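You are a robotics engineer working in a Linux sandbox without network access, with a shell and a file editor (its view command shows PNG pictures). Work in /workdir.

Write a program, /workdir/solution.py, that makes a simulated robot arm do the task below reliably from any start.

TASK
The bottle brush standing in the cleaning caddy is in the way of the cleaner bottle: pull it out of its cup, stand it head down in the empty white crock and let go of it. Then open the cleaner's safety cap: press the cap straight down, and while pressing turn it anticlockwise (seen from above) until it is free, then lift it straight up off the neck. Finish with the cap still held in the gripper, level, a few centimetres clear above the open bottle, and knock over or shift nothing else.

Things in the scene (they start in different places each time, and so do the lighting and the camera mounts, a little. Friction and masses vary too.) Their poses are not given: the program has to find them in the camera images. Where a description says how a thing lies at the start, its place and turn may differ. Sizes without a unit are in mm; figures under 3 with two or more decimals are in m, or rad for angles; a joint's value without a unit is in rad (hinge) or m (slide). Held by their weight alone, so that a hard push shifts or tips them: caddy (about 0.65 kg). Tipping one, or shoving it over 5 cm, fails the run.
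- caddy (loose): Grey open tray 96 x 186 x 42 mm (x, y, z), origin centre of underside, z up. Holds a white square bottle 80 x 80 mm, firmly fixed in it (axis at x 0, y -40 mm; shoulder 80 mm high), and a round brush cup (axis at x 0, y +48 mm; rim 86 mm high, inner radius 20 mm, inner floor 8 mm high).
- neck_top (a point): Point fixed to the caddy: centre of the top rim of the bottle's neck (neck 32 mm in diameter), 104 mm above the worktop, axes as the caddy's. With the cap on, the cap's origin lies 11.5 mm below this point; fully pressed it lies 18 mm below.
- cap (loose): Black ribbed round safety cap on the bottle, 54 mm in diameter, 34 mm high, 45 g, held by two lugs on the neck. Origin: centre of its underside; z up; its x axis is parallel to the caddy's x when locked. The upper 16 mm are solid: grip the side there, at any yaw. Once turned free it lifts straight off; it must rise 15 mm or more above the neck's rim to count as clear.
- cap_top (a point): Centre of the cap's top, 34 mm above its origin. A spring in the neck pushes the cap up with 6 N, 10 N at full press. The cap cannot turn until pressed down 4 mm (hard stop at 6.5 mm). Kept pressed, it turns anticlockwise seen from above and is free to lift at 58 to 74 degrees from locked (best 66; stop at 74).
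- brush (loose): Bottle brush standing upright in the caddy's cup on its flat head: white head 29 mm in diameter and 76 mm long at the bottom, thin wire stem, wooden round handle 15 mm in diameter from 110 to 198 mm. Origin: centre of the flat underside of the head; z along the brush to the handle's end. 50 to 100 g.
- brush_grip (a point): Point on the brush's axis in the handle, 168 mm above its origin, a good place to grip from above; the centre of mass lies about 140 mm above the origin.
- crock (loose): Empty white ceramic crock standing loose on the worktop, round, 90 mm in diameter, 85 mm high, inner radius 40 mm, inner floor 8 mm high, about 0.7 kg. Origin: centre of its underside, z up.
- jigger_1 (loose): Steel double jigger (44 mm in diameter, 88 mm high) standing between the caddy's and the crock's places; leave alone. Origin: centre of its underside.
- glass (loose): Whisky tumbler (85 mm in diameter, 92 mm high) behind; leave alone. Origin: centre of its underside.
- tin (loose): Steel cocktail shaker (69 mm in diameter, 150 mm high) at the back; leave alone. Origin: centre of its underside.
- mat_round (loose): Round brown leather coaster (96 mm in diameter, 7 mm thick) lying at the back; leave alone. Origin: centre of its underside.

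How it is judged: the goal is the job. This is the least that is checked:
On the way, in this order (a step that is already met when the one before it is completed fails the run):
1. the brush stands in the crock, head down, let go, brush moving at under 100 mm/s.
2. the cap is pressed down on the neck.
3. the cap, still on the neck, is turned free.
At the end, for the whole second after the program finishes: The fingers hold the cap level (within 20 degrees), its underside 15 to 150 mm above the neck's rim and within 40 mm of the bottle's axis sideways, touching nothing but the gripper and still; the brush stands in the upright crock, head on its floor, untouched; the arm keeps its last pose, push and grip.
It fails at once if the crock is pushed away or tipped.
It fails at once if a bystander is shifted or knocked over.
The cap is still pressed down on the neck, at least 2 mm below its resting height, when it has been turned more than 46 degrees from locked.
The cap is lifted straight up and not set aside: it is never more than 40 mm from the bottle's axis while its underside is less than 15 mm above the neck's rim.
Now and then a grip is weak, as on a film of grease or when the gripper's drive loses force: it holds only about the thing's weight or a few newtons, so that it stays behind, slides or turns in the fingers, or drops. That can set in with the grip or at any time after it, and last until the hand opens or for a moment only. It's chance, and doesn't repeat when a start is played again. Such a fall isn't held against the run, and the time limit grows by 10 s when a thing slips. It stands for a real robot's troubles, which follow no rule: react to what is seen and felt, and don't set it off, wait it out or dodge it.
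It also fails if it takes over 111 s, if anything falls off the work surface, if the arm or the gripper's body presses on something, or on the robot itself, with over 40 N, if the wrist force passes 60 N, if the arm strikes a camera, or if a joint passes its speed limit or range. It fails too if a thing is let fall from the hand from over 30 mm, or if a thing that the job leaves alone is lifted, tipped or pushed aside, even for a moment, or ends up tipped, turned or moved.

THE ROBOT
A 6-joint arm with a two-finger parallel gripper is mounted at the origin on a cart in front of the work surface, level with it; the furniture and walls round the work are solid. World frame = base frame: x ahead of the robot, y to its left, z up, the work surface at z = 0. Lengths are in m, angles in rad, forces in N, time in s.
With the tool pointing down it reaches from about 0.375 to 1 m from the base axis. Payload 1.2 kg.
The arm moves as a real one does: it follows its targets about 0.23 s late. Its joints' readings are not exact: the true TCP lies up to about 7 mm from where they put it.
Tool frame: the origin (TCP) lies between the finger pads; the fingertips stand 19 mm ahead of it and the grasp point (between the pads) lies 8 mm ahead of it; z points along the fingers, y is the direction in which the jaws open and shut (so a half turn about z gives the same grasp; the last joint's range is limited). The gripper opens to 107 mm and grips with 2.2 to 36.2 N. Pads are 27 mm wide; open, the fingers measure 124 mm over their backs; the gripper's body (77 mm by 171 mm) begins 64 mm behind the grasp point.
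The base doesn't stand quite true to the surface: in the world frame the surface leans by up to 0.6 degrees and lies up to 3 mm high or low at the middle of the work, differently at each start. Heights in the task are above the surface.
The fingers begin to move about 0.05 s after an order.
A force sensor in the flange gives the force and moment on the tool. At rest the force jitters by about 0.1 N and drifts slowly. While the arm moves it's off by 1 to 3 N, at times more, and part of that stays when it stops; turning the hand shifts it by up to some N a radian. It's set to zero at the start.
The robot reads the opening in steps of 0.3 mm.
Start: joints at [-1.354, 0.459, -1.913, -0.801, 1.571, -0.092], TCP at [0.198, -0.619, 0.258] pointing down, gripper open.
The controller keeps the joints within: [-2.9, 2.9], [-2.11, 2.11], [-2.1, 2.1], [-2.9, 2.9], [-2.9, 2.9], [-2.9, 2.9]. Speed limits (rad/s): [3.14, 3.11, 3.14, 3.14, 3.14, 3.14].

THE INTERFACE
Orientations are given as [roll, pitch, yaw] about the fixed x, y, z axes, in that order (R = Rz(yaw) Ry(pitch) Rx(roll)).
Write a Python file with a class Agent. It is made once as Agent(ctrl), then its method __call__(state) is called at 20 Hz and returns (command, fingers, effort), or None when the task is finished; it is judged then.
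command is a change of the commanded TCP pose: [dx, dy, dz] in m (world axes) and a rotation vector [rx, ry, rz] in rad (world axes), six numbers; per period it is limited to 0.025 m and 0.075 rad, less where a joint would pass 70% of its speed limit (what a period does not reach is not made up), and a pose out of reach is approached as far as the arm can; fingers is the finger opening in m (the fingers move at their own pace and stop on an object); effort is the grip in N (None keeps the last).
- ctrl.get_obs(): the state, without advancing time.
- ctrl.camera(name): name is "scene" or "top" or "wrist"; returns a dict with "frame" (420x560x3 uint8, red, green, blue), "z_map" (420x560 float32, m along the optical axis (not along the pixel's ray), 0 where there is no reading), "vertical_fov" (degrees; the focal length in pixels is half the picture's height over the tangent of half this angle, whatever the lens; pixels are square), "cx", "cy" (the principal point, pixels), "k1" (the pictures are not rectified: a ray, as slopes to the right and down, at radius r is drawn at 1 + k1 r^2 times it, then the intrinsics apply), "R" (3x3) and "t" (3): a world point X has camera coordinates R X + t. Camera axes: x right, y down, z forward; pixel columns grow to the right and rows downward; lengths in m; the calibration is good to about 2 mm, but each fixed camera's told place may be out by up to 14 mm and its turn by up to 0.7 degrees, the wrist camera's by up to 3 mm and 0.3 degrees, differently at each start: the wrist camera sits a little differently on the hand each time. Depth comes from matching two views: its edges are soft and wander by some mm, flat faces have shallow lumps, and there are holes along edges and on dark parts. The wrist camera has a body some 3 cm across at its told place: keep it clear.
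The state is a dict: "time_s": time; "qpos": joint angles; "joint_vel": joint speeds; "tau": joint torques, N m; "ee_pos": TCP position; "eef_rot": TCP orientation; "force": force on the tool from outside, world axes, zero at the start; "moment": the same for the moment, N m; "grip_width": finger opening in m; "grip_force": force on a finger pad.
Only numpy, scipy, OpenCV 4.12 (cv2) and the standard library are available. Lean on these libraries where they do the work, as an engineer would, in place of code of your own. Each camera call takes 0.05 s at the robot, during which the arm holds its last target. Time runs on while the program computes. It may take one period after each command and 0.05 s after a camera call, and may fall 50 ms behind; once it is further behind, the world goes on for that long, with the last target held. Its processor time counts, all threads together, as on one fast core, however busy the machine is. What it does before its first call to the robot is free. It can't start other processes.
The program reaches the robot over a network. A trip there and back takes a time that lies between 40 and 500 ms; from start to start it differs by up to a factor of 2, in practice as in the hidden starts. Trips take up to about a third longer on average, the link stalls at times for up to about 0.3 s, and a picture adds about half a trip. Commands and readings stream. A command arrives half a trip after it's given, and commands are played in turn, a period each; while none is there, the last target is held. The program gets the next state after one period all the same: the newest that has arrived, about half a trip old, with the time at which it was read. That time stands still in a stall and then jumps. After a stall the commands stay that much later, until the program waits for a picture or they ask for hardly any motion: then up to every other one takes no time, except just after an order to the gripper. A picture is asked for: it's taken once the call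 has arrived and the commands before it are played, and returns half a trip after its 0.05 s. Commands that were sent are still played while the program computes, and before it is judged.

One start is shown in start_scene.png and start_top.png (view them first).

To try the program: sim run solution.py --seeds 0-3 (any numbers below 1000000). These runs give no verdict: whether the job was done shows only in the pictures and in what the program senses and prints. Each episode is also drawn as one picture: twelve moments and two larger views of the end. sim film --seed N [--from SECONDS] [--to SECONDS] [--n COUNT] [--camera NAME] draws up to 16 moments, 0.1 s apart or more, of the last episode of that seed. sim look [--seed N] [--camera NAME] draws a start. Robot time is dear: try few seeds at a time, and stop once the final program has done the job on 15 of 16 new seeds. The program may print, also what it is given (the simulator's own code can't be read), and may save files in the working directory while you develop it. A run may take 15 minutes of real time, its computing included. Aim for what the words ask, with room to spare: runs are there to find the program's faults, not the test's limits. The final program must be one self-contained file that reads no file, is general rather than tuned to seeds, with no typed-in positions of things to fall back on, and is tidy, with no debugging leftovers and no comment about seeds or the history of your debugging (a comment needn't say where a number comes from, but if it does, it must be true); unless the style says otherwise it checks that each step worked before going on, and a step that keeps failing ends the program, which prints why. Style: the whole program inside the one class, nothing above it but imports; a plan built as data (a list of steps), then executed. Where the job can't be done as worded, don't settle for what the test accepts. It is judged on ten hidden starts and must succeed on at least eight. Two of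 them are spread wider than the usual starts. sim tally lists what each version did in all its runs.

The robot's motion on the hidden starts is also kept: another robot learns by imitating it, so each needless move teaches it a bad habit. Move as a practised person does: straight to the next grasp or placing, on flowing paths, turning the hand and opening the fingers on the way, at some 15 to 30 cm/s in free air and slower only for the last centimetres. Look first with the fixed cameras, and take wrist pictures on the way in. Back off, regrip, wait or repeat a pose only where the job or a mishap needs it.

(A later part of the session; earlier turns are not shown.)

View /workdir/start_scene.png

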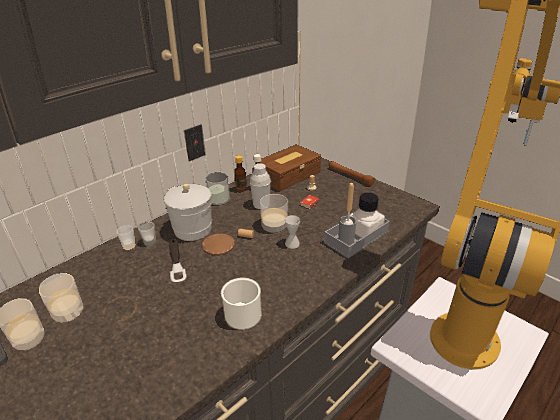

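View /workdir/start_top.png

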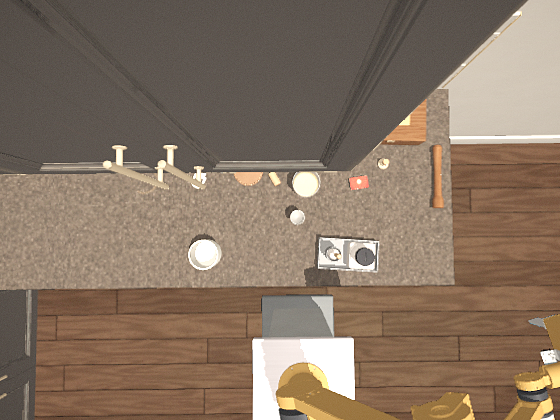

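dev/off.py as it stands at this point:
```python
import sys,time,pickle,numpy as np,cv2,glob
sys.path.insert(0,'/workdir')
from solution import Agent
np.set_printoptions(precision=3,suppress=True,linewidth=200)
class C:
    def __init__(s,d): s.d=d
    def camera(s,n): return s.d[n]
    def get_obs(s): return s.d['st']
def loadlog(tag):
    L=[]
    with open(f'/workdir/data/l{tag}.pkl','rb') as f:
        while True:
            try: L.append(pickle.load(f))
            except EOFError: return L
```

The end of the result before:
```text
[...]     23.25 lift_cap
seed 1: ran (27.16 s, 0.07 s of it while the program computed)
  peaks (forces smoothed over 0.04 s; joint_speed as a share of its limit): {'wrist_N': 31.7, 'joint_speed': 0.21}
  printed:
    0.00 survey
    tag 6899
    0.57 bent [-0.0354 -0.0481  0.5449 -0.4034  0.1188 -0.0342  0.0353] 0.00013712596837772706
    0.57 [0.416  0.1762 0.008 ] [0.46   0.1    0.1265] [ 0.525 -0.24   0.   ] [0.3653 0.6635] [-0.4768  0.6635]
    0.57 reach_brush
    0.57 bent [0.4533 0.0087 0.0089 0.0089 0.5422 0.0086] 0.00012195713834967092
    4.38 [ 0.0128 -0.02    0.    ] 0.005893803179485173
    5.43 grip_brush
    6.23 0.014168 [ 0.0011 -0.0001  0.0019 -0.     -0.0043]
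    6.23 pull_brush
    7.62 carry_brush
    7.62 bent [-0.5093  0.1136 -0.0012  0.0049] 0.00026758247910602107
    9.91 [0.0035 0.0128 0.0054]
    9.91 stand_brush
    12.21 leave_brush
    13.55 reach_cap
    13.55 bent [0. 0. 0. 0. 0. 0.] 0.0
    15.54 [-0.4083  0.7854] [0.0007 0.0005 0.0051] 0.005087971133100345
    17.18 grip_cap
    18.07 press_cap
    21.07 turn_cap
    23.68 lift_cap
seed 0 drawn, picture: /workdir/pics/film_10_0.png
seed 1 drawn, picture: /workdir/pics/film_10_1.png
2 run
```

View /workdir/pics/film_10_0.png

```bash
cd /workdir; cat > dev/show.py <<'E'
from off import *
from u import hm
rows=[]
for tag in sys.argv[1:]:
    ps=[pickle.load(open(f,'rb')) for f in sorted(glob.glob(f'/workdir/data/p{tag}_*'))]
    ps=[p for p in ps if p[0]=='wrist']
    ims=[]
    for p in ps:
        im=np.vstack([p[1]['frame'][:370,80:480,::-1],hm(p[1],-.02,.3)[:370,80:480]]).copy(); cv2.putText(im,p[4],(5,15),0,.5,(0,255,255)); ims.append(im)
    while len(ims)%4: ims.append(ims[0]*0)
    rows+=[np.hstack(ims[i:i+4]) for i in range(0,len(ims),4)]
cv2.imwrite('/workdir/pics/a.png',np.vstack(rows))
E
cat > dev/lg.py <<'E'
from off import *
from scipy.spatial.transform import Rotation as Rot
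L=loadlog(sys.argv[1]); steps=sys.argv[2].split(','); k=int(sys.argv[3]) if len(sys.argv)>3 else 2
a=Agent(None)
for i,(st,pose,step,op) in enumerate(L):
    if step in steps and i%k==0:
        a.state=st; m=a.measured_pose()
        print(f"{st['time_s']:.2f} {step[:9]:9s} cz {pose[2]*1e3:.1f} err {((m-pose)[:3]*1e3).round(1)} z {m[2]*1e3:.1f} yaw {np.degrees(m[3]):.1f} F {st['force'].round(1)} M {st['moment'].round(2)} w {st['grip_width']*1e3:.1f} g {st['grip_force']:.1f} q3 {st['qpos'][2]:.2f}")
E
python3 dev/show.py 5817; python3 dev/lg.py 5817 grip_brush,pull_brush,stand_brush,leave_brush 3;  python3 dev/lg.py 5817 grip_cap,press_cap,turn_cap,lift_cap 2; python3 dev/lg.py 6899 grip_cap,press_cap,turn_cap,lift_cap 2
```

View /workdir/pics/a.png

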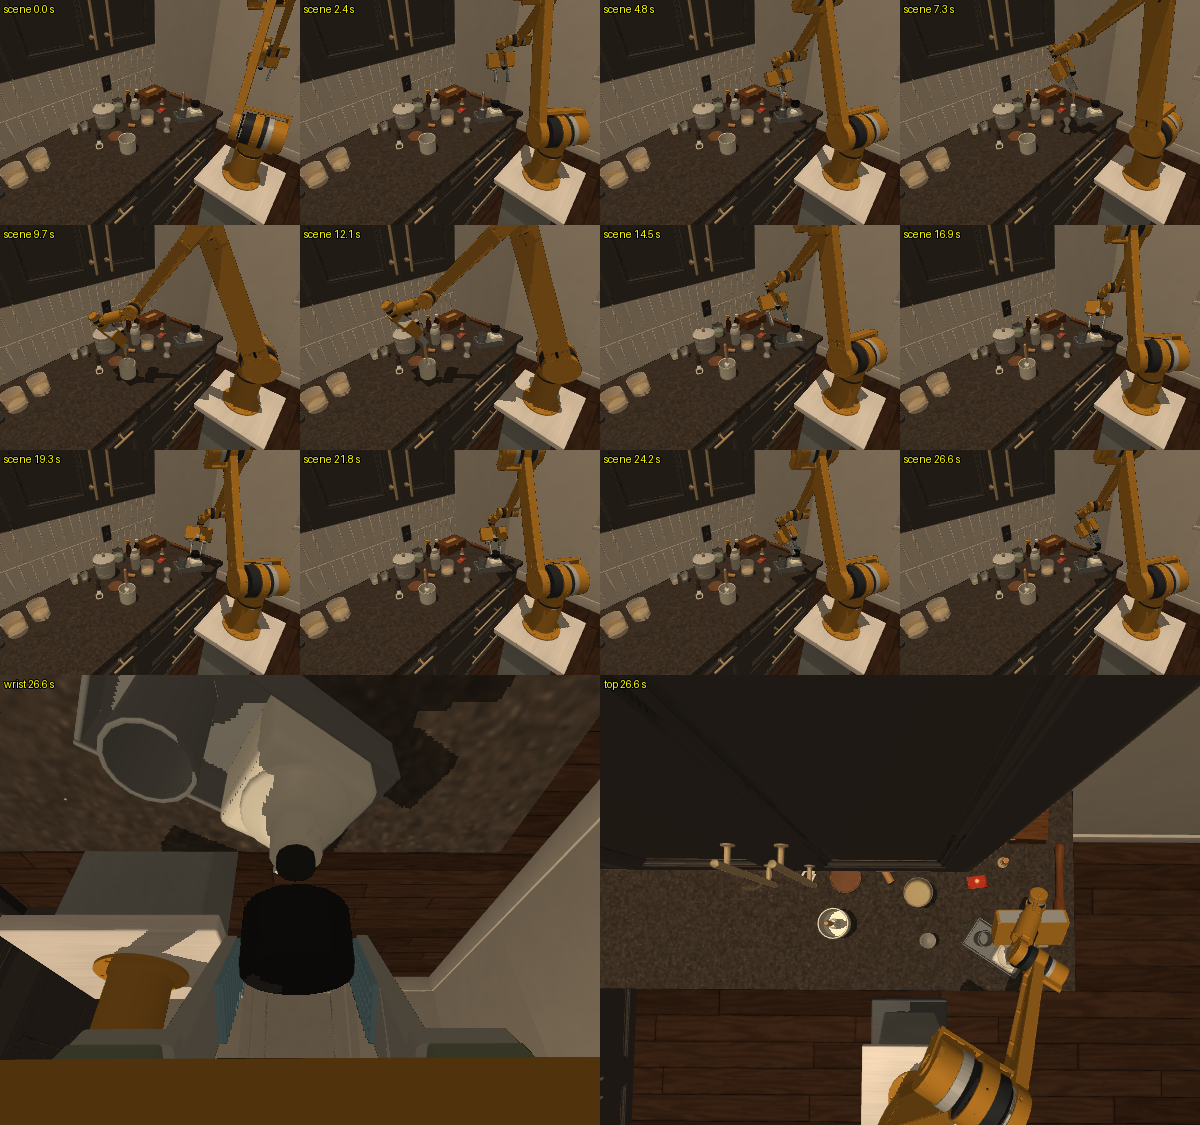

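```text
4.06 grip_brus cz 175.5 err [ 2.8 -0.8 10.6] z 186.2 yaw -20.7 F [-3.8 -1.1  2.9] M [-0.09 -0.17  0.07] w 45.0 g 0.0 q3 -1.94
4.21 grip_brus cz 175.5 err [ 1.  -0.4  3.7] z 179.2 yaw -20.7 F [-3.7 -1.3  2.4] M [-0.11 -0.19  0.06] w 36.7 g 0.0 q3 -1.95
4.36 grip_brus cz 175.5 err [ 0.7 -0.6  2. ] z 177.5 yaw -20.7 F [-4.  -1.2  7. ] M [0.05 0.34 0.09] w 14.2 g 30.0 q3 -1.96
4.51 grip_brus cz 175.5 err [ 0.9 -0.8  2. ] z 177.5 yaw -20.7 F [-4.5 -1.2 10.6] M [0.26 0.76 0.09] w 14.2 g 30.0 q3 -1.96
4.66 grip_brus cz 175.5 err [ 1.  -0.8  2. ] z 177.5 yaw -20.7 F [-4.7 -0.9 12.1] M [0.31 0.89 0.07] w 14.2 g 30.0 q3 -1.96
4.81 pull_brus cz 177.0 err [ 1.  -0.9  0.5] z 177.5 yaw -20.7 F [-4.9 -1.1 12.2] M [0.34 0.92 0.07] w 14.2 g 30.0 q3 -1.96
4.96 pull_brus cz 192.0 err [  1.1  -0.9 -14.4] z 177.5 yaw -20.7 F [-4.8 -0.8 12.2] M [0.33 0.95 0.08] w 14.2 g 30.0 q3 -1.96
5.11 pull_brus cz 220.5 err [  0.7  -0.6 -43. ] z 177.5 yaw -20.7 F [-4.4 -1.5  3.2] M [-0.08 -0.04  0.09] w 14.2 g 30.0 q3 -1.96
5.26 pull_brus cz 250.5 err [ -1.    0.2 -67. ] z 183.5 yaw -20.7 F [-3.8 -1.7  0.5] M [-0.15 -0.28  0.07] w 14.2 g 30.0 q3 -1.95
5.40 pull_brus cz 280.4 err [ -0.1  -0.2 -77.1] z 203.3 yaw -20.7 F [-4.5 -0.6 -0.3] M [-0.16 -0.28  0.06] w 14.2 g 30.0 q3 -1.93
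5.56 pull_brus cz 304.7 err [  0.4  -0.5 -72.6] z 232.1 yaw -20.7 F [-3.7 -1.1  1.7] M [-0.15 -0.27  0.08] w 14.2 g 30.0 q3 -1.90
5.71 pull_brus cz 312.3 err [  0.6  -0.6 -51. ] z 261.3 yaw -20.7 F [-3.3 -2.1  1.7] M [-0.15 -0.26  0.06] w 14.2 g 30.0 q3 -1.86
8.76 stand_bru cz 282.8 err [-0.7 -2.8  3.3] z 286.1 yaw 85.0 F [-3.1 -8.3  1.4] M [0.18 0.09 0.02] w 14.2 g 30.0 q3 -1.87
8.91 stand_bru cz 269.5 err [ 1.2  4.1 16.6] z 286.1 yaw 85.4 F [-3.8 -9.1  1.6] M [0.15 0.11 0.05] w 14.2 g 30.0 q3 -1.86
9.06 stand_bru cz 243.7 err [ 2.3  7.1 41.5] z 285.2 yaw 85.5 F [-4.1 -8.8  1.8] M [0.14 0.11 0.04] w 14.2 g 30.0 q3 -1.86
9.21 stand_bru cz 214.4 err [ 1.4  5.  62.9] z 277.3 yaw 85.6 F [-4.3 -9.2  1.8] M [0.13 0.11 0.04] w 14.2 g 30.0 q3 -1.88
9.36 stand_bru cz 194.3 err [ 0.8  2.  64.5] z 258.8 yaw 85.6 F [-3.4 -7.9  2. ] M [0.13 0.1  0.04] w 14.2 g 30.0 q3 -1.91
9.51 stand_bru cz 188.3 err [ 0.6  0.7 44.7] z 233.0 yaw 85.6 F [-4.  -8.4  1.4] M [0.14 0.1  0.03] w 14.2 g 30.0 q3 -1.94
9.66 stand_bru cz 185.3 err [ 0.   0.1 23.3] z 208.6 yaw 85.7 F [-3.2 -9.5  1.7] M [0.18 0.1  0.03] w 14.2 g 30.0 q3 -1.96
9.81 stand_bru cz 182.3 err [-0.1 -0.2 12.6] z 194.9 yaw 85.7 F [-3.8 -8.9  1.6] M [0.17 0.12 0.04] w 14.2 g 30.0 q3 -1.98
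9.96 stand_bru cz 179.5 err [ 0.2 -0.1 10. ] z 189.6 yaw 85.6 F [-3.8 -8.9  1.8] M [0.15 0.12 0.03] w 14.2 g 30.0 q3 -1.98
10.11 stand_bru cz 178.2 err [ 0.3 -0.1  7.7] z 185.9 yaw 85.6 F [-3.9 -8.4  2. ] M [0.16 0.12 0.02] w 14.2 g 30.0 q3 -1.99
10.26 stand_bru cz 178.1 err [ 0.1 -0.2  4.3] z 182.4 yaw 85.6 F [-4.1 -8.4  1.6] M [0.13 0.1  0.04] w 14.2 g 30.0 q3 -1.99
10.41 stand_bru cz 178.1 err [ 0.3 -0.3  2.1] z 180.3 yaw 85.6 F [-4.5 -8.6  5.9] M [-0.24  0.3  -0.02] w 14.2 g 30.0 q3 -1.99
10.56 stand_bru cz 178.1 err [ 0.8 -0.2  2.1] z 180.3 yaw 85.6 F [-5.3 -8.5  8.8] M [-0.54  0.56 -0.09] w 14.2 g 30.0 q3 -1.99
10.71 stand_bru cz 178.1 err [ 0.9 -0.1  2.1] z 180.2 yaw 85.6 F [-5.3 -8.8  9.3] M [-0.66  0.65 -0.12] w 14.2 g 30.0 q3 -1.99
10.86 leave_bru cz 178.1 err [ 0.9 -0.1  2.1] z 180.2 yaw 85.6 F [-5.1 -8.7 10. ] M [-0.69  0.66 -0.12] w 14.2 g 30.0 q3 -1.99
11.01 leave_bru cz 178.1 err [ 0.9 -0.1  2.1] z 180.2 yaw 85.6 F [-5.3 -8.7  9.9] M [-0.69  0.68 -0.14] w 14.2 g 30.0 q3 -1.99
11.16 leave_bru cz 182.3 err [ 0.1 -1.3 -3.3] z 178.9 yaw 85.6 F [-4.2 -8.5  2.4] M [0.07 0.12 0.03] w 32.0 g 0.0 q3 -1.99
11.30 leave_bru cz 202.6 err [ -0.4  -6.6 -24.1] z 178.5 yaw 85.6 F [-3.7 -8.6  2.5] M [0.08 0.1  0.04] w 61.3 g 0.0 q3 -1.99
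11.46 leave_bru cz 231.1 err [ -1.6 -14.1 -51.8] z 179.3 yaw 85.7 F [-3.2 -9.   1.6] M [0.1  0.1  0.04] w 79.2 g 0.0 q3 -1.99
11.61 leave_bru cz 251.7 err [ -1.3 -16.2 -60.1] z 191.6 yaw 85.7 F [-4.3 -9.1  1.6] M [0.09 0.11 0.04] w 80.1 g 0.0 q3 -1.97
11.76 leave_bru cz 256.1 err [ -0.3 -11.2 -41.5] z 214.7 yaw 85.6 F [-3.7 -9.2  2.3] M [0.07 0.12 0.03] w 80.1 g 0.0 q3 -1.94
16.90 grip_cap  cz 126.9 err [ 0.1 -0.4  0.9] z 127.8 yaw -65.2 F [-0.1 -0.2  3.1] M [-0.33 -0.17 -0.01] w 75.2 g 0.0 q3 -1.97
17.00 grip_cap  cz 126.9 err [ 0.1 -0.3  0.8] z 127.7 yaw -65.2 F [-0.3 -0.6  3.2] M [-0.32 -0.17  0.  ] w 75.2 g 0.0 q3 -1.97
17.10 grip_cap  cz 126.9 err [ 0.1 -0.3  0.7] z 127.7 yaw -65.2 F [-0.1 -0.2  3.1] M [-0.32 -0.17  0.01] w 66.5 g 0.0 q3 -1.97
17.20 grip_cap  cz 126.9 err [ 0.3 -0.1  0.7] z 127.6 yaw -65.2 F [ 0.2 -0.7  4.3] M [-0.21 -0.14 -0.04] w 53.3 g 36.0 q3 -1.97
17.30 grip_cap  cz 126.9 err [ 0.3 -0.2  0.7] z 127.6 yaw -65.2 F [-0.2 -0.7  4. ] M [-0.21 -0.14 -0.05] w 53.3 g 36.0 q3 -1.97
17.40 grip_cap  cz 126.9 err [ 0.3 -0.2  0.7] z 127.6 yaw -65.2 F [-0.4 -0.5  4.3] M [-0.2  -0.15 -0.05] w 53.3 g 36.0 q3 -1.97
17.50 grip_cap  cz 126.9 err [ 0.3 -0.2  0.7] z 127.6 yaw -65.2 F [-0.2 -0.5  4.1] M [-0.2  -0.13 -0.05] w 53.3 g 36.0 q3 -1.97
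17.60 grip_cap  cz 126.9 err [ 0.3 -0.2  0.7] z 127.6 yaw -65.2 F [-0.  -0.7  3.9] M [-0.18 -0.13 -0.06] w 53.3 g 36.0 q3 -1.97
17.70 grip_cap  cz 126.9 err [ 0.3 -0.2  0.7] z 127.6 yaw -65.2 F [ 0.2 -0.4  4. ] M [-0.19 -0.14 -0.04] w 53.3 g 36.0 q3 -1.97
17.80 press_cap cz 126.5 err [ 0.3 -0.2  1.1] z 127.6 yaw -65.2 F [-0.   0.1  4.1] M [-0.2  -0.15 -0.06] w 53.3 g 36.0 q3 -1.97
17.90 press_cap cz 126.1 err [ 0.3 -0.2  1.5] z 127.6 yaw -65.2 F [-0.1 -0.4  4.8] M [-0.13 -0.11 -0.04] w 53.3 g 36.0 q3 -1.97
18.00 press_cap cz 125.7 err [ 0.3 -0.2  1.9] z 127.6 yaw -65.2 F [ 0.1 -0.3  5.4] M [-0.09 -0.07 -0.03] w 53.3 g 36.0 q3 -1.97
18.10 press_cap cz 125.3 err [ 0.3 -0.2  2.2] z 127.6 yaw -65.2 F [ 0.1 -0.7  7.2] M [ 0.14  0.04 -0.03] w 53.3 g 36.0 q3 -1.97
18.20 press_cap cz 124.9 err [ 0.3 -0.2  2.5] z 127.5 yaw -65.2 F [-0.3 -0.   8.2] M [ 0.32  0.12 -0.04] w 53.3 g 36.0 q3 -1.97
18.30 press_cap cz 124.5 err [ 0.4 -0.2  2.6] z 127.1 yaw -65.2 F [ 0.1 -0.2  8.6] M [ 0.36  0.13 -0.04] w 53.3 g 36.0 q3 -1.97
18.40 press_cap cz 124.1 err [ 0.4 -0.2  2.7] z 126.8 yaw -65.2 F [-0.2 -0.   8.7] M [ 0.39  0.14 -0.02] w 53.3 g 36.0 q3 -1.97
18.50 press_cap cz 123.7 err [ 0.3 -0.2  2.7] z 126.4 yaw -65.2 F [-0.6 -0.3  9.3] M [ 0.41  0.19 -0.01] w 53.3 g 36.0 q3 -1.97
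18.59 press_cap cz 123.3 err [ 0.4 -0.2  2.7] z 126.0 yaw -65.2 F [-0.6  0.2  9.7] M [ 0.44  0.17 -0.02] w 53.3 g 36.0 q3 -1.97
18.70 press_cap cz 122.9 err [ 0.3 -0.2  2.7] z 125.6 yaw -65.2 F [-0.3  0.1  9.5] M [ 0.48  0.19 -0.03] w 53.3 g 36.0 q3 -1.97
18.80 press_cap cz 122.5 err [ 0.4 -0.2  2.7] z 125.3 yaw -65.2 F [-0.7  0.3  9.3] M [ 0.51  0.21 -0.01] w 53.3 g 36.0 q3 -1.97
18.90 press_cap cz 122.1 err [ 0.4 -0.2  2.8] z 124.9 yaw -65.2 F [-0.6  0.2  9.8] M [ 0.54  0.23 -0.02] w 53.3 g 36.0 q3 -1.97
19.00 press_cap cz 121.7 err [ 0.4 -0.2  2.8] z 124.5 yaw -65.2 F [-0.8 -0.3 10.3] M [ 0.57  0.26 -0.02] w 53.3 g 36.0 q3 -1.97
19.10 press_cap cz 121.3 err [ 0.4 -0.2  2.8] z 124.1 yaw -65.2 F [-0.3  0.2 10.5] M [ 0.61  0.28 -0.01] w 53.3 g 36.0 q3 -1.97
19.20 press_cap cz 120.9 err [ 0.4 -0.1  2.8] z 123.8 yaw -65.2 F [-0.5  0.1 10.8] M [ 0.65  0.29 -0.02] w 53.3 g 36.0 q3 -1.97
19.29 press_cap cz 120.5 err [ 0.4 -0.2  2.9] z 123.4 yaw -65.2 F [-0.9  0.1 10.7] M [ 0.66  0.32 -0.  ] w 53.3 g 36.0 q3 -1.97
19.40 press_cap cz 120.1 err [ 0.3 -0.2  2.9] z 123.0 yaw -65.2 F [-1.1  0.1 10.9] M [0.69 0.32 0.  ] w 53.3 g 36.0 q3 -1.97
19.50 press_cap cz 119.7 err [ 0.3 -0.2  2.9] z 122.7 yaw -65.2 F [-1.   0.6 11.4] M [ 0.73  0.33 -0.01] w 53.3 g 36.0 q3 -1.97
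19.60 press_cap cz 119.3 err [ 0.4 -0.2  2.9] z 122.3 yaw -65.2 F [-0.5  0.8 11.7] M [ 0.77  0.35 -0.01] w 53.3 g 36.0 q3 -1.97
19.70 press_cap cz 118.9 err [ 0.4 -0.2  3. ] z 121.9 yaw -65.2 F [-0.6  0.8 11.4] M [ 0.81  0.38 -0.  ] w 53.3 g 36.0 q3 -1.97
19.79 press_cap cz 118.5 err [ 0.4 -0.2  3. ] z 121.6 yaw -65.2 F [-1.   1.  12.3] M [ 0.83  0.4  -0.  ] w 53.3 g 36.0 q3 -1.97
19.90 press_cap cz 118.1 err [ 0.4 -0.2  3. ] z 121.1 yaw -65.2 F [-1.3  0.9 12.3] M [0.87 0.41 0.  ] w 53.3 g 36.0 q3 -1.97
20.00 press_cap cz 118.1 err [ 0.4 -0.2  2.9] z 121.0 yaw -65.2 F [-1.9  1.4 17.7] M [1.48 0.86 0.09] w 53.3 g 36.0 q3 -1.97
20.09 press_cap cz 118.1 err [ 0.4 -0.2  2.9] z 121.0 yaw -65.2 F [-2.6  1.8 20.6] M [1.84 1.14 0.14] w 53.3 g 36.0 q3 -1.97
20.20 press_cap cz 118.1 err [ 0.4 -0.2  2.9] z 121.0 yaw -65.2 F [-3.2  1.9 23.9] M [2.24 1.45 0.22] w 53.3 g 36.0 q3 -1.97
20.30 press_cap cz 118.1 err [ 0.4 -0.2  2.9] z 121.0 yaw -65.2 F [-3.9  2.3 25.4] M [2.41 1.58 0.25] w 53.3 g 36.0 q3 -1.97
20.40 press_cap cz 118.1 err [ 0.4 -0.2  2.8] z 121.0 yaw -65.2 F [-4.3  2.3 25.6] M [2.49 1.67 0.28] w 53.3 g 36.0 q3 -1.97
20.50 press_cap cz 118.1 err [ 0.4 -0.2  2.9] z 121.0 yaw -65.2 F [-3.8  2.5 26. ] M [2.51 1.67 0.27] w 53.3 g 36.0 q3 -1.97
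20.60 press_cap cz 118.1 err [ 0.4 -0.2  2.8] z 121.0 yaw -65.2 F [-4.   2.3 26.2] M [2.54 1.69 0.26] w 53.3 g 36.0 q3 -1.97
20.70 turn_cap  cz 118.1 err [ 0.4 -0.2  2.8] z 121.0 yaw -65.2 F [-4.2  2.6 26.2] M [2.55 1.71 0.29] w 53.3 g 36.0 q3 -1.97
20.79 turn_cap  cz 118.1 err [ 0.4 -0.2  2.9] z 121.0 yaw -65.2 F [-4.1  2.2 26. ] M [2.55 1.71 0.28] w 53.3 g 36.0 q3 -1.97
20.90 turn_cap  cz 118.1 err [ 0.4 -0.2  2.9] z 121.0 yaw -65.2 F [-4.   2.4 26.2] M [2.55 1.69 0.28] w 53.3 g 36.0 q3 -1.97
21.00 turn_cap  cz 118.1 err [ 0.4 -0.2  2.8] z 121.0 yaw -65.0 F [-4.3  2.  27.4] M [2.62 1.73 0.2 ] w 53.3 g 36.0 q3 -1.97
21.10 turn_cap  cz 118.1 err [ 0.4 -0.3  2.9] z 121.0 yaw -64.1 F [-2.9  2.2 26.1] M [2.43 1.51 0.05] w 53.3 g 36.0 q3 -1.97
21.20 turn_cap  cz 118.1 err [ 0.6 -0.4  2.9] z 121.0 yaw -62.2 F [-2.6  2.  26.1] M [2.35 1.51 0.01] w 53.3 g 36.0 q3 -1.96
21.30 turn_cap  cz 118.1 err [ 0.7 -0.6  2.8] z 121.0 yaw -59.3 F [-2.8  2.3 25.2] M [2.22 1.56 0.  ] w 53.3 g 36.0 q3 -1.95
21.40 turn_cap  cz 118.1 err [ 0.9 -0.7  2.8] z 120.9 yaw -55.8 F [-2.2  1.7 25.4] M [ 2.06  1.62 -0.03] w 53.3 g 36.0 q3 -1.94
21.49 turn_cap  cz 118.1 err [ 1.  -0.8  2.8] z 120.9 yaw -52.3 F [-2.9  1.  24.8] M [ 1.94  1.66 -0.04] w 53.3 g 36.0 q3 -1.93
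21.59 turn_cap  cz 118.1 err [ 1.1 -0.9  2.8] z 120.9 yaw -48.4 F [-2.3  0.5 24.4] M [ 1.78  1.7  -0.07] w 53.3 g 36.0 q3 -1.93
21.70 turn_cap  cz 118.1 err [ 1.1 -0.9  2.8] z 120.9 yaw -44.2 F [-2.8  0.2 24.4] M [ 1.61  1.78 -0.1 ] w 53.3 g 36.0 q3 -1.92
21.80 turn_cap  cz 118.1 err [ 1.1 -0.9  2.8] z 120.9 yaw -40.2 F [-2.3  0.6 24.4] M [ 1.48  1.82 -0.1 ] w 53.3 g 36.0 q3 -1.92
21.90 turn_cap  cz 118.1 err [ 1.1 -1.   2.8] z 120.9 yaw -36.2 F [-2.4 -0.1 23.6] M [ 1.25  1.73 -0.09] w 53.3 g 36.0 q3 -1.91
22.00 turn_cap  cz 118.1 err [ 1.  -1.1  2.8] z 120.9 yaw -32.2 F [-3.7  0.5 22. ] M [ 1.07  1.72 -0.07] w 53.3 g 36.0 q3 -1.91
22.10 turn_cap  cz 118.1 err [ 1.1 -1.2  2.7] z 120.9 yaw -28.2 F [-3.7 -0.1 23.9] M [ 1.07  1.98 -0.1 ] w 53.3 g 36.0 q3 -1.91
22.20 turn_cap  cz 118.1 err [ 1.2 -1.4  2.7] z 120.8 yaw -24.2 F [-4.3  1.  28.6] M [ 1.34  2.74 -0.18] w 53.3 g 36.0 q3 -1.92
22.30 turn_cap  cz 118.1 err [ 1.3 -1.4  2.7] z 120.8 yaw -20.1 F [-4.5  1.4 28.7] M [ 1.19  2.79 -0.22] w 53.3 g 36.0 q3 -1.92
22.40 turn_cap  cz 118.1 err [ 1.2 -1.4  2.7] z 120.8 yaw -16.1 F [-5.3  1.2 28.5] M [ 1.02  2.85 -0.23] w 53.3 g 36.0 q3 -1.93
22.50 turn_cap  cz 118.1 err [ 1.3 -1.5  2.7] z 120.8 yaw -12.1 F [-5.4  0.6 28.5] M [ 0.86  2.88 -0.26] w 53.3 g 36.0 q3 -1.94
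22.59 turn_cap  cz 118.1 err [ 1.3 -1.6  2.7] z 120.8 yaw -8.5 F [-6.   0.3 28.6] M [ 0.66  2.88 -0.23] w 53.3 g 36.0 q3 -1.95
22.70 turn_cap  cz 118.1 err [ 1.3 -1.5  2.6] z 120.8 yaw -4.7 F [-5.8  0.2 27. ] M [ 0.46  2.79 -0.23] w 53.3 g 36.0 q3 -1.96
22.80 turn_cap  cz 118.1 err [ 1.4 -1.5  2.6] z 120.8 yaw -2.2 F [-5.9  0.1 26.1] M [ 0.34  2.71 -0.23] w 53.3 g 36.0 q3 -1.97
22.89 turn_cap  cz 118.1 err [ 1.4 -1.4  2.6] z 120.8 yaw -0.8 F [-5.6  0.5 26.4] M [ 0.31  2.69 -0.26] w 53.3 g 36.0 q3 -1.98
23.00 turn_cap  cz 118.1 err [ 1.4 -1.5  2.7] z 120.8 yaw 0.1 F [-6.1  0.1 26.3] M [ 0.33  2.71 -0.3 ] w 53.3 g 36.0 q3 -1.98
23.10 turn_cap  cz 118.1 err [ 1.4 -1.4  2.6] z 120.8 yaw 0.4 F [-6.1  0.6 26.4] M [ 0.35  2.72 -0.36] w 53.3 g 36.0 q3 -1.98
23.19 turn_cap  cz 118.1 err [ 1.4 -1.4  2.6] z 120.7 yaw 0.6 F [-6.   0.3 26.7] M [ 0.35  2.71 -0.38] w 53.3 g 36.0 q3 -1.98
23.30 lift_cap  cz 118.3 err [ 1.4 -1.4  2.4] z 120.7 yaw 0.6 F [-5.9  0.7 26.4] M [ 0.37  2.7  -0.38] w 53.3 g 36.0 q3 -1.98
23.40 lift_cap  cz 119.5 err [ 1.4 -1.4  1.2] z 120.7 yaw 0.7 F [-5.9  0.7 26.6] M [ 0.38  2.7  -0.38] w 53.3 g 36.0 q3 -1.98
23.50 lift_cap  cz 121.9 err [ 1.3 -1.4 -1.2] z 120.7 yaw 0.7 F [-5.7  0.6 26.2] M [ 0.37  2.67 -0.38] w 53.3 g 36.0 q3 -1.98
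23.60 lift_cap  cz 124.9 err [ 1.4 -1.4 -4.1] z 120.8 yaw 0.7 F [-5.7  0.3 23.8] M [ 0.28  2.34 -0.3 ] w 53.3 g 36.0 q3 -1.98
23.70 lift_cap  cz 127.9 err [ 1.4 -1.4 -7. ] z 120.8 yaw 0.7 F [-4.8 -2.  15.7] M [ 0.03  1.21 -0.04] w 53.3 g 36.0 q3 -1.98
23.80 lift_cap  cz 130.9 err [ 1.3 -1.3 -9.5] z 121.3 yaw 0.7 F [-2.1 -4.1 11.2] M [-0.29  0.36  0.26] w 53.3 g 36.0 q3 -1.98
23.90 lift_cap  cz 133.9 err [  1.3  -1.3 -10.7] z 123.3 yaw 0.7 F [-2.2 -4.1  9.9] M [-0.33  0.27  0.31] w 53.3 g 36.0 q3 -1.98
24.00 lift_cap  cz 138.0 err [  1.2  -1.3 -12.3] z 125.8 yaw 0.7 F [-2.8 -4.7  8.3] M [-0.36  0.1   0.35] w 53.3 g 36.0 q3 -1.98
24.10 lift_cap  cz 144.8 err [  1.   -1.2 -16.3] z 128.4 yaw 0.7 F [-2.5 -4.4  6.9] M [-0.36 -0.04  0.34] w 53.3 g 36.0 q3 -1.98
24.20 lift_cap  cz 154.0 err [  0.2   0.  -23.1] z 130.8 yaw 0.9 F [-4.3 -2.1  1.8] M [ 0.02 -0.35  0.08] w 53.3 g 36.0 q3 -1.98
24.30 lift_cap  cz 163.9 err [ -0.9   0.7 -30.1] z 133.8 yaw 0.9 F [-4.  -3.1  1.6] M [-0.06 -0.4   0.13] w 53.3 g 36.0 q3 -1.98
24.40 lift_cap  cz 172.3 err [ -0.6   0.5 -33.2] z 139.1 yaw 0.9 F [-4.9 -2.6  1.7] M [-0.03 -0.3   0.09] w 53.3 g 36.0 q3 -1.97
24.50 lift_cap  cz 176.9 err [ -0.2   0.3 -30.3] z 146.7 yaw 0.9 F [-5.  -3.   1.6] M [-0.01 -0.31  0.08] w 53.3 g 36.0 q3 -1.97
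24.60 lift_cap  cz 178.1 err [  0.1   0.1 -22.4] z 155.6 yaw 0.9 F [-4.7 -2.3  2.6] M [-0.03 -0.29  0.08] w 53.3 g 36.0 q3 -1.96
24.70 lift_cap  cz 178.1 err [  0.4  -0.2 -13.6] z 164.6 yaw 0.8 F [-5.3 -2.4  1.8] M [-0.02 -0.29  0.09] w 53.3 g 36.0 q3 -1.96
24.80 lift_cap  cz 178.1 err [ 0.4 -0.3 -6.6] z 171.5 yaw 0.8 F [-5.  -1.8  2.4] M [-0.01 -0.28  0.09] w 53.3 g 36.0 q3 -1.95
24.90 lift_cap  cz 178.1 err [ 0.3 -0.3 -2.6] z 175.5 yaw 0.8 F [-4.8 -2.5  2.1] M [-0.03 -0.27  0.08] w 53.3 g 36.0 q3 -1.95
24.99 lift_cap  cz 178.1 err [ 0.2 -0.3 -1.1] z 177.1 yaw 0.8 F [-5.  -2.9  2. ] M [-0.04 -0.3   0.09] w 53.3 g 36.0 q3 -1.95
16.84 grip_cap  cz 125.6 err [ 0.6 -0.5  2.3] z 127.9 yaw -23.4 F [ 2.3  2.1 -2.9] M [-0.13 -0.47  0.03] w 75.2 g 0.0 q3 -1.98
17.27 grip_cap  cz 125.6 err [ 0.1 -0.3  0.8] z 126.4 yaw -23.4 F [ 1.9  2.4 -2.1] M [-0.12 -0.45  0.03] w 75.2 g 0.0 q3 -1.98
17.38 grip_cap  cz 125.6 err [ 0.1 -0.3  0.8] z 126.3 yaw -23.4 F [ 2.1  2.2 -2.7] M [-0.12 -0.45  0.04] w 75.2 g 0.0 q3 -1.98
17.48 grip_cap  cz 125.6 err [ 0.1 -0.3  0.7] z 126.2 yaw -23.4 F [ 2.   2.5 -2.4] M [-0.12 -0.46  0.03] w 69.3 g 0.0 q3 -1.98
17.57 grip_cap  cz 125.6 err [ 0.  -0.6  0.6] z 126.2 yaw -23.4 F [ 3.   1.6 -2. ] M [-0.31 -0.41  0.22] w 53.3 g 36.0 q3 -1.98
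17.68 grip_cap  cz 125.6 err [ 0.  -0.5  0.6] z 126.2 yaw -23.4 F [ 1.7  0.9 -2. ] M [-0.29 -0.34  0.23] w 53.3 g 36.0 q3 -1.98
17.77 grip_cap  cz 125.6 err [-0.  -0.5  0.6] z 126.2 yaw -23.4 F [ 2.2  1.1 -2. ] M [-0.3  -0.35  0.24] w 53.3 g 36.0 q3 -1.98
17.88 grip_cap  cz 125.6 err [ 0.  -0.5  0.6] z 126.2 yaw -23.4 F [ 1.9  0.7 -2.3] M [-0.29 -0.33  0.24] w 53.3 g 36.0 q3 -1.98
17.98 grip_cap  cz 125.6 err [ 0.  -0.5  0.6] z 126.2 yaw -23.4 F [ 2.1  1.  -2. ] M [-0.3  -0.35  0.23] w 53.3 g 36.0 q3 -1.98
18.07 press_cap cz 125.4 err [ 0.  -0.5  0.8] z 126.2 yaw -23.4 F [ 2.2  1.3 -1.8] M [-0.3  -0.33  0.23] w 53.3 g 36.0 q3 -1.98
18.18 press_cap cz 125.0 err [ 0.  -0.5  1.2] z 126.2 yaw -23.4 F [ 2.1  0.9 -2.2] M [-0.31 -0.34  0.23] w 53.3 g 36.0 q3 -1.98
18.27 press_cap cz 124.6 err [ 0.  -0.5  1.6] z 126.2 yaw -23.4 F [ 2.3  1.  -2.2] M [-0.29 -0.34  0.23] w 53.3 g 36.0 q3 -1.98
18.38 press_cap cz 124.2 err [ 0.  -0.5  2. ] z 126.2 yaw -23.4 F [ 2.2  0.9 -0.9] M [-0.26 -0.24  0.24] w 53.3 g 36.0 q3 -1.98
18.48 press_cap cz 123.8 err [-0.  -0.5  2.4] z 126.1 yaw -23.4 F [2.1 0.4 0.8] M [-0.24 -0.    0.29] w 53.3 g 36.0 q3 -1.98
18.57 press_cap cz 123.4 err [ 0.  -0.5  2.7] z 126.0 yaw -23.4 F [1.3 0.2 2.7] M [-0.21  0.35  0.41] w 53.3 g 36.0 q3 -1.98
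18.68 press_cap cz 123.0 err [ 0.  -0.5  2.8] z 125.8 yaw -23.4 F [ 1.  -0.3  2.6] M [-0.19  0.42  0.45] w 53.3 g 36.0 q3 -1.98
18.77 press_cap cz 122.6 err [ 0.  -0.5  2.8] z 125.4 yaw -23.4 F [ 0.9 -0.4  3. ] M [-0.21  0.44  0.43] w 53.3 g 36.0 q3 -1.98
18.88 press_cap cz 122.2 err [ 0.  -0.5  2.9] z 125.0 yaw -23.4 F [ 0.7 -0.5  3.3] M [-0.19  0.46  0.43] w 53.3 g 36.0 q3 -1.98
18.98 press_cap cz 121.8 err [ 0.  -0.5  2.9] z 124.6 yaw -23.4 F [ 0.9 -0.6  3.7] M [-0.17  0.52  0.43] w 53.3 g 36.0 q3 -1.98
19.07 press_cap cz 121.4 err [ 0.  -0.5  2.9] z 124.3 yaw -23.4 F [ 1.  -0.9  3.8] M [-0.17  0.53  0.44] w 53.3 g 36.0 q3 -1.98
19.18 press_cap cz 121.0 err [ 0.  -0.5  2.9] z 123.9 yaw -23.4 F [ 0.7 -0.7  4.3] M [-0.16  0.57  0.45] w 53.3 g 36.0 q3 -1.98
19.27 press_cap cz 120.6 err [ 0.  -0.5  3. ] z 123.5 yaw -23.4 F [ 0.9 -0.8  4.2] M [-0.16  0.6   0.45] w 53.3 g 36.0 q3 -1.98
19.38 press_cap cz 120.2 err [ 0.  -0.5  3. ] z 123.2 yaw -23.4 F [ 0.7 -0.9  4.5] M [-0.16  0.65  0.46] w 53.3 g 36.0 q3 -1.98
19.48 press_cap cz 119.8 err [ 0.  -0.5  3. ] z 122.7 yaw -23.4 F [ 0.9 -0.5  4.6] M [-0.16  0.69  0.46] w 53.3 g 36.0 q3 -1.98
19.57 press_cap cz 119.4 err [ 0.  -0.5  3. ] z 122.4 yaw -23.4 F [ 0.9 -0.7  5. ] M [-0.14  0.72  0.48] w 53.3 g 36.0 q3 -1.98
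19.68 press_cap cz 119.0 err [ 0.  -0.5  3. ] z 122.0 yaw -23.4 F [ 0.2 -0.7  5.5] M [-0.12  0.75  0.49] w 53.3 g 36.0 q3 -1.98
19.77 press_cap cz 118.6 err [ 0.  -0.5  3.1] z 121.7 yaw -23.4 F [ 0.6 -1.   5. ] M [-0.14  0.79  0.49] w 53.3 g 36.0 q3 -1.98
19.88 press_cap cz 118.2 err [ 0.  -0.5  3.1] z 121.3 yaw -23.4 F [ 0.7 -0.8  5.6] M [-0.12  0.82  0.5 ] w 53.3 g 36.0 q3 -1.98
19.98 press_cap cz 117.8 err [ 0.  -0.5  3.1] z 120.9 yaw -23.4 F [ 0.2 -1.1  5.8] M [-0.11  0.84  0.48] w 53.3 g 36.0 q3 -1.98
20.07 press_cap cz 117.4 err [ 0.  -0.5  3.1] z 120.5 yaw -23.4 F [ 0.  -1.2  6. ] M [-0.11  0.89  0.5 ] w 53.3 g 36.0 q3 -1.98
20.18 press_cap cz 117.0 err [-0.  -0.5  3.1] z 120.1 yaw -23.4 F [-0.1 -0.6  6.5] M [-0.09  0.93  0.51] w 53.3 g 36.0 q3 -1.98
20.27 press_cap cz 116.6 err [ 0.  -0.5  3.2] z 119.7 yaw -23.4 F [ 0.2 -0.6  6.7] M [-0.08  0.94  0.52] w 53.3 g 36.0 q3 -1.98
20.38 press_cap cz 116.4 err [ 0.  -0.5  3.2] z 119.5 yaw -23.4 F [-0.3 -2.  11.9] M [0.05 1.67 0.62] w 53.3 g 36.0 q3 -1.98
20.48 press_cap cz 116.4 err [ 0.1 -0.5  3.2] z 119.5 yaw -23.4 F [-1.4 -1.4 14. ] M [0.15 2.11 0.67] w 53.3 g 36.0 q3 -1.98
20.57 press_cap cz 116.4 err [ 0.  -0.5  3.1] z 119.5 yaw -23.4 F [-2.2 -2.1 17.8] M [0.3  2.69 0.77] w 53.3 g 36.0 q3 -1.98
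20.68 press_cap cz 116.4 err [ 0.  -0.5  3.1] z 119.5 yaw -23.4 F [-2.6 -2.4 21.3] M [0.4  3.2  0.85] w 53.3 g 36.0 q3 -1.98
20.77 press_cap cz 116.4 err [ 0.1 -0.5  3.1] z 119.5 yaw -23.4 F [-3.2 -2.5 22.9] M [0.44 3.44 0.89] w 53.3 g 36.0 q3 -1.98
20.88 press_cap cz 116.4 err [ 0.  -0.5  3.1] z 119.4 yaw -23.4 F [-3.4 -2.8 23.4] M [0.48 3.54 0.9 ] w 53.3 g 36.0 q3 -1.98
20.98 press_cap cz 116.4 err [ 0.  -0.5  3.1] z 119.4 yaw -23.4 F [-3.1 -2.8 23.9] M [0.5  3.61 0.91] w 53.3 g 36.0 q3 -1.98
21.07 turn_cap  cz 116.4 err [ 0.  -0.5  3.1] z 119.5 yaw -23.4 F [-3.6 -2.8 24.1] M [0.51 3.63 0.93] w 53.3 g 36.0 q3 -1.98
21.18 turn_cap  cz 116.4 err [ 0.1 -0.4  3.1] z 119.5 yaw -23.4 F [-3.2 -2.4 24.2] M [0.52 3.64 0.92] w 53.3 g 36.0 q3 -1.98
21.27 turn_cap  cz 116.4 err [ 0.1 -0.5  3.1] z 119.5 yaw -23.4 F [-3.4 -2.7 24.5] M [0.5  3.65 0.91] w 53.3 g 36.0 q3 -1.98
21.38 turn_cap  cz 116.4 err [ 0.1 -0.5  3.1] z 119.4 yaw -23.4 F [-3.5 -3.  24.2] M [0.51 3.65 0.91] w 53.3 g 36.0 q3 -1.98
21.48 turn_cap  cz 116.4 err [ 0.1 -0.5  3.1] z 119.4 yaw -23.3 F [-3.  -2.  25.9] M [0.64 3.78 0.78] w 53.3 g 36.0 q3 -1.98
21.57 turn_cap  cz 116.4 err [ 0.1 -0.4  3.1] z 119.5 yaw -22.6 F [-2.7 -0.7 23.9] M [0.71 3.46 0.47] w 53.3 g 36.0 q3 -1.98
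21.68 turn_cap  cz 116.4 err [ 0.3 -0.4  3.1] z 119.4 yaw -20.9 F [-1.8  0.6 23.8] M [0.74 3.39 0.31] w 53.3 g 36.0 q3 -1.98
21.77 turn_cap  cz 116.4 err [ 0.4 -0.2  3.1] z 119.4 yaw -18.1 F [-0.6  1.1 23.8] M [0.66 3.37 0.21] w 53.3 g 36.0 q3 -1.97
21.88 turn_cap  cz 116.4 err [ 0.6 -0.1  3.1] z 119.5 yaw -14.7 F [-0.4  1.4 23.9] M [0.54 3.34 0.13] w 53.3 g 36.0 q3 -1.96
21.98 turn_cap  cz 116.4 err [0.8 0.1 3.1] z 119.4 yaw -10.9 F [-0.5  2.1 23. ] M [0.4  3.28 0.06] w 53.3 g 36.0 q3 -1.95
22.07 turn_cap  cz 116.4 err [0.9 0.2 3. ] z 119.4 yaw -7.0 F [ 0.8  3.3 23.6] M [ 0.27  3.24 -0.04] w 53.3 g 36.0 q3 -1.94
22.18 turn_cap  cz 116.4 err [0.8 0.2 3.1] z 119.4 yaw -3.1 F [ 0.1  4.1 23. ] M [ 0.11  3.27 -0.1 ] w 53.3 g 36.0 q3 -1.93
22.27 turn_cap  cz 116.4 err [0.8 0.2 3. ] z 119.4 yaw 0.9 F [ 0.9  3.9 23.7] M [-0.04  3.25 -0.14] w 53.3 g 36.0 q3 -1.93
22.38 turn_cap  cz 116.4 err [0.7 0.2 3. ] z 119.4 yaw 4.9 F [-0.2  4.  23.3] M [-0.21  3.2  -0.16] w 53.3 g 36.0 q3 -1.93
22.48 turn_cap  cz 116.4 err [0.7 0.1 3. ] z 119.4 yaw 8.9 F [ 0.5  5.1 21.9] M [-0.33  2.98 -0.18] w 53.3 g 36.0 q3 -1.92
22.57 turn_cap  cz 116.4 err [0.8 0.1 3. ] z 119.4 yaw 13.0 F [-0.6  6.1 22.6] M [-0.51  3.11 -0.21] w 53.3 g 36.0 q3 -1.93
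22.68 turn_cap  cz 116.4 err [0.9 0.1 3. ] z 119.3 yaw 17.0 F [-1.1  5.5 28.9] M [-0.86  3.91 -0.3 ] w 53.3 g 36.0 q3 -1.93
22.77 turn_cap  cz 116.4 err [ 0.9 -0.   3. ] z 119.3 yaw 21.0 F [-1.4  6.1 28.9] M [-1.08  3.9  -0.39] w 53.3 g 36.0 q3 -1.93
22.88 turn_cap  cz 116.4 err [ 0.9 -0.1  2.9] z 119.3 yaw 25.0 F [-2.4  6.6 29.1] M [-1.29  3.88 -0.41] w 53.3 g 36.0 q3 -1.94
22.98 turn_cap  cz 116.4 err [ 0.9 -0.2  2.9] z 119.3 yaw 29.0 F [-3.   6.2 28.9] M [-1.52  3.84 -0.44] w 53.3 g 36.0 q3 -1.95
23.07 turn_cap  cz 116.4 err [ 1.  -0.3  2.9] z 119.3 yaw 33.0 F [-3.5  7.2 28.7] M [-1.72  3.73 -0.45] w 53.3 g 36.0 q3 -1.96
23.18 turn_cap  cz 116.4 err [ 1.1 -0.3  2.9] z 119.3 yaw 36.6 F [-2.8  6.  27.3] M [-1.87  3.48 -0.37] w 53.3 g 36.0 q3 -1.98
23.27 turn_cap  cz 116.4 err [ 1.1 -0.3  2.9] z 119.2 yaw 39.3 F [-3.6  5.8 26.6] M [-1.95  3.25 -0.35] w 53.3 g 36.0 q3 -1.99
23.38 turn_cap  cz 116.4 err [ 1.1 -0.3  2.9] z 119.2 yaw 41.0 F [-3.8  5.6 26.4] M [-1.98  3.19 -0.39] w 53.3 g 36.0 q3 -1.99
23.48 turn_cap  cz 116.4 err [ 1.2 -0.2  2.9] z 119.3 yaw 41.8 F [-3.9  6.3 26. ] M [-1.98  3.21 -0.48] w 53.3 g 36.0 q3 -2.00
23.57 turn_cap  cz 116.4 err [ 1.2 -0.2  2.9] z 119.2 yaw 42.2 F [-3.9  6.7 26.5] M [-1.97  3.23 -0.53] w 53.3 g 36.0 q3 -2.00
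23.68 lift_cap  cz 116.4 err [ 1.2 -0.3  2.9] z 119.3 yaw 42.4 F [-4.5  6.8 26.6] M [-1.95  3.24 -0.55] w 53.3 g 36.0 q3 -2.00
23.77 lift_cap  cz 117.0 err [ 1.2 -0.2  2.2] z 119.2 yaw 42.5 F [-4.2  7.2 26.6] M [-1.96  3.26 -0.57] w 53.3 g 36.0 q3 -2.00
23.88 lift_cap  cz 118.8 err [ 1.2 -0.3  0.4] z 119.3 yaw 42.5 F [-4.1  7.3 26.6] M [-1.94  3.25 -0.57] w 53.3 g 36.0 q3 -2.00
23.98 lift_cap  cz 121.6 err [ 1.2 -0.2 -2.4] z 119.2 yaw 42.5 F [-4.   6.8 26.2] M [-1.95  3.24 -0.59] w 53.3 g 36.0 q3 -2.00
24.07 lift_cap  cz 124.6 err [ 1.2 -0.2 -5.3] z 119.3 yaw 42.5 F [-4.   6.8 24.4] M [-1.8   3.   -0.53] w 53.3 g 36.0 q3 -2.00
24.18 lift_cap  cz 127.6 err [ 1.2 -0.3 -8.3] z 119.3 yaw 42.5 F [-2.3  5.9 16.9] M [-1.25  1.99 -0.28] w 53.3 g 36.0 q3 -2.00
24.27 lift_cap  cz 130.6 err [  1.1  -0.2 -11.1] z 119.5 yaw 42.5 F [1.  4.8 5.5] M [-0.46  0.36  0.19] w 53.3 g 36.0 q3 -2.00
24.38 lift_cap  cz 134.0 err [  1.1  -0.2 -13.2] z 120.8 yaw 42.5 F [2.5 5.2 4.2] M [-0.35  0.09  0.32] w 53.3 g 36.0 q3 -2.00
24.48 lift_cap  cz 139.3 err [  1.1  -0.2 -16. ] z 123.3 yaw 42.5 F [2.5 4.7 2.3] M [-0.25 -0.06  0.35] w 53.3 g 36.0 q3 -2.00
24.57 lift_cap  cz 147.4 err [  1.   -0.2 -21.4] z 126.0 yaw 42.5 F [2.5 4.8 1. ] M [-0.15 -0.19  0.37] w 53.3 g 36.0 q3 -2.00
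24.68 lift_cap  cz 157.2 err [  0.6  -0.1 -28.3] z 128.9 yaw 42.6 F [ 2.9  5.4 -0.4] M [ 0.02 -0.34  0.36] w 53.3 g 36.0 q3 -1.99
24.77 lift_cap  cz 166.7 err [ -1.2   0.  -35.1] z 131.6 yaw 42.7 F [ 1.   6.4 -4.1] M [ 0.48 -0.37  0.05] w 53.3 g 36.0 q3 -1.99
24.88 lift_cap  cz 173.4 err [ -1.   -0.  -36.9] z 136.5 yaw 42.7 F [ 0.2  6.1 -3.9] M [ 0.46 -0.37  0.06] w 53.3 g 36.0 q3 -1.99
24.98 lift_cap  cz 176.0 err [ -0.5  -0.  -32.4] z 143.6 yaw 42.7 F [ 0.5  5.8 -4.8] M [ 0.46 -0.37  0.05] w 53.3 g 36.0 q3 -1.99
25.07 lift_cap  cz 176.4 err [ -0.1  -0.  -23.9] z 152.4 yaw 42.6 F [ 0.7  6.2 -3.3] M [ 0.47 -0.37  0.05] w 53.3 g 36.0 q3 -1.98
25.18 lift_cap  cz 176.4 err [  0.2  -0.  -14.9] z 161.4 yaw 42.6 F [ 1.   6.5 -3.1] M [ 0.46 -0.37  0.05] w 53.3 g 36.0 q3 -1.97
25.27 lift_cap  cz 176.4 err [ 0.4  0.  -7.6] z 168.8 yaw 42.6 F [ 0.5  6.3 -3.1] M [ 0.46 -0.35  0.04] w 53.3 g 36.0 q3 -1.97
25.38 lift_cap  cz 176.4 err [ 0.3 -0.1 -3.1] z 173.3 yaw 42.6 F [-0.1  6.5 -4. ] M [ 0.47 -0.36  0.05] w 53.3 g 36.0 q3 -1.96
```

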